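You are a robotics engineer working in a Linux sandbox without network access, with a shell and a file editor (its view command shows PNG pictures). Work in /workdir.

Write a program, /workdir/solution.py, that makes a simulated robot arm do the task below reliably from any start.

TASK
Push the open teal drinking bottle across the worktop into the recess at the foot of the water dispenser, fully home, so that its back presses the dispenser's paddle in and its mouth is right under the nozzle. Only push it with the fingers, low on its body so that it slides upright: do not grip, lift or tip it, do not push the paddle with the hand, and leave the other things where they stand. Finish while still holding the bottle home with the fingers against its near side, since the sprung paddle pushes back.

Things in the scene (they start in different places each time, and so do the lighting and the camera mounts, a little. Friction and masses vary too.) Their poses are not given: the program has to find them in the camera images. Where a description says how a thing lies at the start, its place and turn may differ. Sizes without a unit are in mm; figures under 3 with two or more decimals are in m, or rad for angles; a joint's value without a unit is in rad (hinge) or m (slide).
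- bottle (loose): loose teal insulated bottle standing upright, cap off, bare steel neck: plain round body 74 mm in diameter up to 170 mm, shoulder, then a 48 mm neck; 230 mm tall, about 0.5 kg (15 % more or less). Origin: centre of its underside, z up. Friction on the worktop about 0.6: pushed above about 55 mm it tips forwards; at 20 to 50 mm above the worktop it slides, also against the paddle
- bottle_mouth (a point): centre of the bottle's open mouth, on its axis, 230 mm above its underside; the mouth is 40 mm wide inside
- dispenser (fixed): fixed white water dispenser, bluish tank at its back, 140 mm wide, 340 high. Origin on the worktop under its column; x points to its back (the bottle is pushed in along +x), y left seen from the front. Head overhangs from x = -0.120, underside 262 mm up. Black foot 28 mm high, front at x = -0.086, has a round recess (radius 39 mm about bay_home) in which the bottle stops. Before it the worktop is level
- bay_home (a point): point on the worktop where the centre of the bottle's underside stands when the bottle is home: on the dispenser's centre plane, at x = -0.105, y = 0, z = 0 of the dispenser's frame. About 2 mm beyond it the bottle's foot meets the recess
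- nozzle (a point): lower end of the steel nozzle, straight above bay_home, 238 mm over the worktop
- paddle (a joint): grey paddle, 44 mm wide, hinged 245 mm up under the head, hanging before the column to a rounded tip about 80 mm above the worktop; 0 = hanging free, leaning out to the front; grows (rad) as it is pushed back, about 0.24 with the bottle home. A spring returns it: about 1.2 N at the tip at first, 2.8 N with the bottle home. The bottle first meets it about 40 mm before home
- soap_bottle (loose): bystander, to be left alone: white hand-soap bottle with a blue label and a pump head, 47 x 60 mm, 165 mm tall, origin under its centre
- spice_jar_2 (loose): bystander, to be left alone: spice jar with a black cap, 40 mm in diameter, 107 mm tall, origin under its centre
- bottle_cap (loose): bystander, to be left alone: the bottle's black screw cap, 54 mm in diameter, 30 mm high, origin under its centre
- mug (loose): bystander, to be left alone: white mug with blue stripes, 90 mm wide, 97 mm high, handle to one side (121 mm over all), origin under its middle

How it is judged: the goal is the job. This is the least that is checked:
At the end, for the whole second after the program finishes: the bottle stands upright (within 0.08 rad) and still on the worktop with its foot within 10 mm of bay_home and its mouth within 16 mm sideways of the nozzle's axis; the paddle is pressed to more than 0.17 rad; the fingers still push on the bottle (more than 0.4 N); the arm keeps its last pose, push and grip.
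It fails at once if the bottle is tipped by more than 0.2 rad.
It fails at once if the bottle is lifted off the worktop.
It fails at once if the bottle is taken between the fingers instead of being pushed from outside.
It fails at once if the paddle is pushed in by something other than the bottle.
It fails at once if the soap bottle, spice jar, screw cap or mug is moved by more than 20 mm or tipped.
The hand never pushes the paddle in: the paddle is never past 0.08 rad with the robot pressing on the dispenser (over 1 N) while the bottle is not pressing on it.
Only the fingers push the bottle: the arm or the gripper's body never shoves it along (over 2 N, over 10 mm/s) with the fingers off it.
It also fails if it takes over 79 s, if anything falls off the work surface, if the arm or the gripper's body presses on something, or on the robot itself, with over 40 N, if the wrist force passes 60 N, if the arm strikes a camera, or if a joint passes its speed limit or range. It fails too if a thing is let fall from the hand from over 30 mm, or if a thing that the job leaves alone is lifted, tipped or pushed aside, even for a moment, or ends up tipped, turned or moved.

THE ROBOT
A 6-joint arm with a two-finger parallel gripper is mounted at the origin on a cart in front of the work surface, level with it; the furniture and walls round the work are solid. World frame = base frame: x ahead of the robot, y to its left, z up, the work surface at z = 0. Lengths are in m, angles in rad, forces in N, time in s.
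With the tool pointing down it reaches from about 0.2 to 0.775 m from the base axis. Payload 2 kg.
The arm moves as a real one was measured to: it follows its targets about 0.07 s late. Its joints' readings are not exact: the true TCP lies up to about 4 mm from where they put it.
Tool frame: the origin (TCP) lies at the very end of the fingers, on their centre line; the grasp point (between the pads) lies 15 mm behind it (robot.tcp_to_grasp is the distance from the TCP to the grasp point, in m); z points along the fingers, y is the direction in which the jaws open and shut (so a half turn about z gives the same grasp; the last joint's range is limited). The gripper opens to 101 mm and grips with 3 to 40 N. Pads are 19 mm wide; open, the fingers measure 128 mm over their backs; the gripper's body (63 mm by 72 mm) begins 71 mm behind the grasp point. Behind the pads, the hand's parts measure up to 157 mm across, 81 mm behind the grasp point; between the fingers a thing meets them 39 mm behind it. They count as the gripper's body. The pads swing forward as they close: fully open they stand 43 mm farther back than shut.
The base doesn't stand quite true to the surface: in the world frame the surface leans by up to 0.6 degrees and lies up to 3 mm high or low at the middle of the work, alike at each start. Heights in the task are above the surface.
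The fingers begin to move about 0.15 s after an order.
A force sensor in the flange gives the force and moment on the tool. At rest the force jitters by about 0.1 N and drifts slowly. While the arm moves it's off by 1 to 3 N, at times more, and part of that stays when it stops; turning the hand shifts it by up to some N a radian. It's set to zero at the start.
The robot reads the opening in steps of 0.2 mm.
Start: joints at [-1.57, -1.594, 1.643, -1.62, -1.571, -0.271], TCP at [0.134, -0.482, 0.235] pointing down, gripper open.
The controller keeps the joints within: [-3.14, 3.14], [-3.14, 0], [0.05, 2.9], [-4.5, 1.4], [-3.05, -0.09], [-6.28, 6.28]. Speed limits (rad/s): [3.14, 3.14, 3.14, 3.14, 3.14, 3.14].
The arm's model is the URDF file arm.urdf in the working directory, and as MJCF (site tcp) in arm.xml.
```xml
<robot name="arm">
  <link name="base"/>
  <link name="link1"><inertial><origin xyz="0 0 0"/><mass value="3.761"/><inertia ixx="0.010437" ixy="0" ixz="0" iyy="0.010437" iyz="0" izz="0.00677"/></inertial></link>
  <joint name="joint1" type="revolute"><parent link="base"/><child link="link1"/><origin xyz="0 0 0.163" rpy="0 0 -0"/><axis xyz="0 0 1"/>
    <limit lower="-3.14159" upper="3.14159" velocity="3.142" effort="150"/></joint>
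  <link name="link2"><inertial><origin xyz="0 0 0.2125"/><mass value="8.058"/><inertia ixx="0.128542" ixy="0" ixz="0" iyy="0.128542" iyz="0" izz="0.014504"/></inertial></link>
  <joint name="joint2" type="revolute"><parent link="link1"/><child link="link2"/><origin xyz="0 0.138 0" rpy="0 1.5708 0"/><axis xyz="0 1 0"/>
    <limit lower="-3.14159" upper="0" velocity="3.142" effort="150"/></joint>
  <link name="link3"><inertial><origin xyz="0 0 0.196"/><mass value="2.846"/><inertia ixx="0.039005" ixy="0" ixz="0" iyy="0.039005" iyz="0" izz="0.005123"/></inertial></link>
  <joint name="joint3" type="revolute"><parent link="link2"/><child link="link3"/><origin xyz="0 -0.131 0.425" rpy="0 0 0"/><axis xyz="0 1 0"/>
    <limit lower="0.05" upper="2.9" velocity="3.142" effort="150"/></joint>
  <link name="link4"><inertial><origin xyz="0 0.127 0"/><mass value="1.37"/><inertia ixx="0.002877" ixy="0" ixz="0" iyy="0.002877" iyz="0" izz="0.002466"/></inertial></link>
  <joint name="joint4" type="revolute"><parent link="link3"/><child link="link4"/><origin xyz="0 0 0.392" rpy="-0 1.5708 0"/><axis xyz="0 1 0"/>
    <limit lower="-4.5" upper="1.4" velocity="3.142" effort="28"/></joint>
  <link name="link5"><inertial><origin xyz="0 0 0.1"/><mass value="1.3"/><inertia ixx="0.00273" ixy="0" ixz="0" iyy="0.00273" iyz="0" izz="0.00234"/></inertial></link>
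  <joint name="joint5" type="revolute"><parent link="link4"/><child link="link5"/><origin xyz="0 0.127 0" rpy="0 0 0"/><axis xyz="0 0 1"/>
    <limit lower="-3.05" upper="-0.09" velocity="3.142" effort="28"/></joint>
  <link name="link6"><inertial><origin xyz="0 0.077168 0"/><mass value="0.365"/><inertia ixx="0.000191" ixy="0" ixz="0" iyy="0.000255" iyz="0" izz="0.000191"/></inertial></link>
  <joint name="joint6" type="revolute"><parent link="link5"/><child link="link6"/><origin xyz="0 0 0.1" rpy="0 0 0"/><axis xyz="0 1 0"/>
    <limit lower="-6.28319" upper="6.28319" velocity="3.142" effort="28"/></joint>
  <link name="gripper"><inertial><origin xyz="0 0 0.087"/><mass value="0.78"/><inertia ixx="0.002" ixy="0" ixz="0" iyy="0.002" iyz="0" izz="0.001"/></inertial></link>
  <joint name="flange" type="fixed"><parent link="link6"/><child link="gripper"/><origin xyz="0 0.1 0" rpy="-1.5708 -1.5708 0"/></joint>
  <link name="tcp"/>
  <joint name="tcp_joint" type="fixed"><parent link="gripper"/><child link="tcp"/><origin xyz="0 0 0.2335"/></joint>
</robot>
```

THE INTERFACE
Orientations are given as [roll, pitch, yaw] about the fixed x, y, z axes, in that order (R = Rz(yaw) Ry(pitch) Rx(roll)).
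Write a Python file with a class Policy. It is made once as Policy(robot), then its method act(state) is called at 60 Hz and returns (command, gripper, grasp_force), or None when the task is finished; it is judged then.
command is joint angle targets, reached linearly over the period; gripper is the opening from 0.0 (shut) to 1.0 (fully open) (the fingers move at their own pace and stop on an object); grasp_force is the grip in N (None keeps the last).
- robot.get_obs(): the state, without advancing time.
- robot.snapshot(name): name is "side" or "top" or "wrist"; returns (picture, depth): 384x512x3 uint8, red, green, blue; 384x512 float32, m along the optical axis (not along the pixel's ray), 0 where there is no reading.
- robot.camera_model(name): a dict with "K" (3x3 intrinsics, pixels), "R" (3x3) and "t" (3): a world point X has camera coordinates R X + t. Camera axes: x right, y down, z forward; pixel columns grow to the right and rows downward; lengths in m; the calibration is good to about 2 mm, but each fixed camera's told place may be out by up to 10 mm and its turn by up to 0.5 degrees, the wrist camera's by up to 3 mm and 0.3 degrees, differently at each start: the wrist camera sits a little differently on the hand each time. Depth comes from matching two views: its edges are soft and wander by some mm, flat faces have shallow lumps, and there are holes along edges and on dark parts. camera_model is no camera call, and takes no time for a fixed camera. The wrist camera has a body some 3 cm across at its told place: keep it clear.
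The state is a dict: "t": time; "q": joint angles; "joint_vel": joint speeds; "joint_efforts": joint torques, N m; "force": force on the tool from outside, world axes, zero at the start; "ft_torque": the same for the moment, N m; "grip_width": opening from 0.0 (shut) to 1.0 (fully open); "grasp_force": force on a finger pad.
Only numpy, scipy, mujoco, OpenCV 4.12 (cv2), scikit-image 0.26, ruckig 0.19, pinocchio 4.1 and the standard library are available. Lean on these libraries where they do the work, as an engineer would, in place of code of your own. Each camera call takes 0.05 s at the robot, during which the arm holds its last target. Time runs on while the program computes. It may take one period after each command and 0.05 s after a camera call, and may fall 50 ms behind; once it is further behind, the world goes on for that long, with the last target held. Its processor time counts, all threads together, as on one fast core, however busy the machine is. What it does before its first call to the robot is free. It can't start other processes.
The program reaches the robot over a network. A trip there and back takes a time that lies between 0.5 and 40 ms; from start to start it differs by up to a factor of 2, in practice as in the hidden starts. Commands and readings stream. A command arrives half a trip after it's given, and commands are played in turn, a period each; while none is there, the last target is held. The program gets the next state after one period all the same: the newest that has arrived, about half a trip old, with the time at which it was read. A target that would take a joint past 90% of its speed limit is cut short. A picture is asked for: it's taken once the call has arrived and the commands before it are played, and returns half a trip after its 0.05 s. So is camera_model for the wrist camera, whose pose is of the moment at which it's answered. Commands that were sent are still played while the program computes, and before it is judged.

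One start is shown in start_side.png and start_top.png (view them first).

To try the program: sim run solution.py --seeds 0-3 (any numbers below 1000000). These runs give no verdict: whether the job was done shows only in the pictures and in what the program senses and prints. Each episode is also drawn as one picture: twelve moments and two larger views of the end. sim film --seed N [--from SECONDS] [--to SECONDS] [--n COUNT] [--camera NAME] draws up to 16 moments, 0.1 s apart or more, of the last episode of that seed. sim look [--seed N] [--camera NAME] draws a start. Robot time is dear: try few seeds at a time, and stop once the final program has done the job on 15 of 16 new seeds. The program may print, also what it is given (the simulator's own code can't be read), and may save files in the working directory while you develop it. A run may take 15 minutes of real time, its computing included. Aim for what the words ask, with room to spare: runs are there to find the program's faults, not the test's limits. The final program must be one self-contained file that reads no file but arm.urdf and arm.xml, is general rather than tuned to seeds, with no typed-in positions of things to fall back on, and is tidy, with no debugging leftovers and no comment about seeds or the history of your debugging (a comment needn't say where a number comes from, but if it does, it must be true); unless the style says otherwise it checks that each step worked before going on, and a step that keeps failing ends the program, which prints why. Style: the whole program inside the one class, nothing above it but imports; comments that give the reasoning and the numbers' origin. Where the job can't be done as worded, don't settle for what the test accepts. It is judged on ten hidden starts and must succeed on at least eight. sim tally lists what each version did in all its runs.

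View /workdir/start_side.png

View /workdir/start_top.png

```bash
cd /workdir; ls -la; cat arm.xml; sim --help; nproc
```

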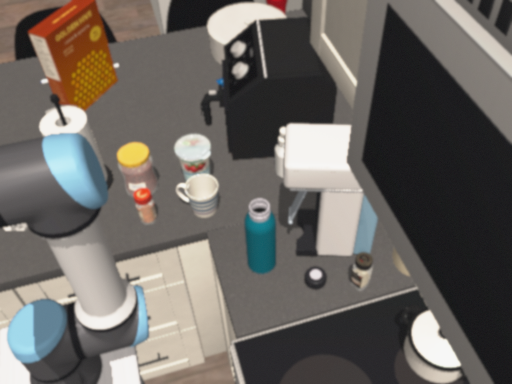

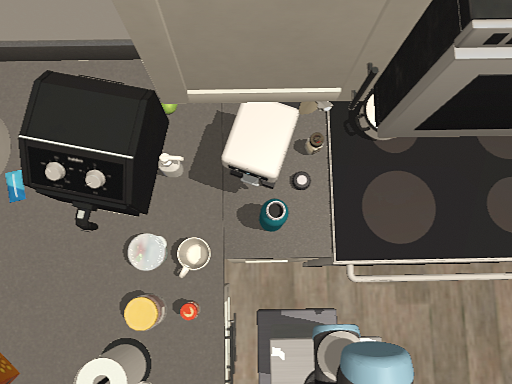

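```text
total 512
drwxr-xr-x  3 agent agent   4096 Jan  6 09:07 .
drwxr-xr-x 23 root  root    4096 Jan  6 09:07 ..
-rw-r--r--  1 agent agent   2854 Jan  1  1970 arm.urdf
-rw-r--r--  1 agent agent   1909 Jan  1  1970 arm.xml
drwxr-xr-x  2 agent agent   4096 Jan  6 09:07 pics
-rw-r--r--  1 agent agent 251380 Jan  1  1970 start_side.png
-rw-r--r--  1 agent agent 249452 Jan  1  1970 start_top.png
<mujoco model="arm">
  <compiler angle="radian" eulerseq="XYZ"/>
  <worldbody>
    <body name="link1" pos="0 0 0.163" euler="0 0 -0">
      <joint name="joint1" axis="0 0 1" range="-3.14159 3.14159" armature="2.91"/>
      <inertial pos="0 0 0" mass="3.761" fullinertia="0.010437 0.010437 0.00677 0 0 0"/>
      <body name="link2" pos="0 0.138 0" euler="0 1.5708 0">
        <joint name="joint2" axis="0 1 0" range="-3.14159 0" armature="2.91"/>
        <inertial pos="0 0 0.2125" mass="8.058" fullinertia="0.128542 0.128542 0.014504 0 0 0"/>
        <body name="link3" pos="0 -0.131 0.425" euler="0 0 0">
          <joint name="joint3" axis="0 1 0" range="0.05 2.9" armature="2.58"/>
          <inertial pos="0 0 0.196" mass="2.846" fullinertia="0.039005 0.039005 0.005123 0 0 0"/>
          <body name="link4" pos="0 0 0.392" euler="-0 1.5708 0">
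            <joint name="joint4" axis="0 1 0" range="-4.5 1.4" armature="0.302"/>
            <inertial pos="0 0.127 0" mass="1.37" fullinertia="0.002877 0.002877 0.002466 0 0 0"/>
            <body name="link5" pos="0 0.127 0" euler="0 0 0">
              <joint name="joint5" axis="0 0 1" range="-3.05 -0.09" armature="0.297"/>
              <inertial pos="0 0 0.1" mass="1.3" fullinertia="0.00273 0.00273 0.00234 0 0 0"/>
              <body name="link6" pos="0 0 0.1" euler="0 0 0">
                <joint name="joint6" axis="0 1 0" range="-6.28319 6.28319" armature="0.292"/>
                <inertial pos="0 0.077168 0" mass="0.365" fullinertia="0.000191 0.000255 0.000191 0 0 0"/>
                <body name="gripper" pos="0 0.1 0" euler="-1.5708 -1.5708 0">
                  <inertial pos="0 0 0.087" mass="0.78" diaginertia="0.002 0.002 0.001"/>
                  <site name="tcp" pos="0 0 0.2335"/>
                </body>
              </body>
            </body>
          </body>
        </body>
      </body>
    </body>
  </worldbody>
</mujoco>usage: sim [-h] {run,look,film,tally} ...

positional arguments:
  {run,look,film,tally}

options:
  -h, --help            show this help message and exit
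4
```

```bash
cd /workdir; sim run --help; sim look --help; sim film --help; for s in 1 2 3 4 5 6; do sim look --seed $s --camera top; done; sim look --seed 1 --camera wrist; ls pics
```

```text
usage: sim run [-h] [--seeds SEEDS] [--film] program

positional arguments:
  program

options:
  -h, --help     show this help message and exit
  --seeds SEEDS
  --film
usage: sim look [-h] [--seed SEED] [--camera CAMERA]

options:
  -h, --help       show this help message and exit
  --seed SEED
  --camera CAMERA
usage: sim film [-h] [--seed SEED] [--from START] [--to STOP] [--n N]
                [--camera CAMERA]

options:
  -h, --help       show this help message and exit
  --seed SEED
  --from START
  --to STOP
  --n N
  --camera CAMERA
picture: /workdir/pics/look_1.png
picture: /workdir/pics/look_2.png
picture: /workdir/pics/look_3.png
picture: /workdir/pics/look_4.png
picture: /workdir/pics/look_5.png
picture: /workdir/pics/look_6.png
picture: /workdir/pics/look_7.png
look_1.png
look_2.png
look_3.png
look_4.png
look_5.png
look_6.png
look_7.png
```

```bash
cd /workdir; python3 -c "
import cv2,numpy as np
im=[cv2.imread(f'pics/look_{i}.png') for i in range(1,7)]
print(im[0].shape)
cv2.imwrite('m.png',np.vstack([np.hstack(im[:3]),np.hstack(im[3:])]))"
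```

View /workdir/m.png

View /workdir/pics/look_7.png

```text
(384, 512, 3)
```

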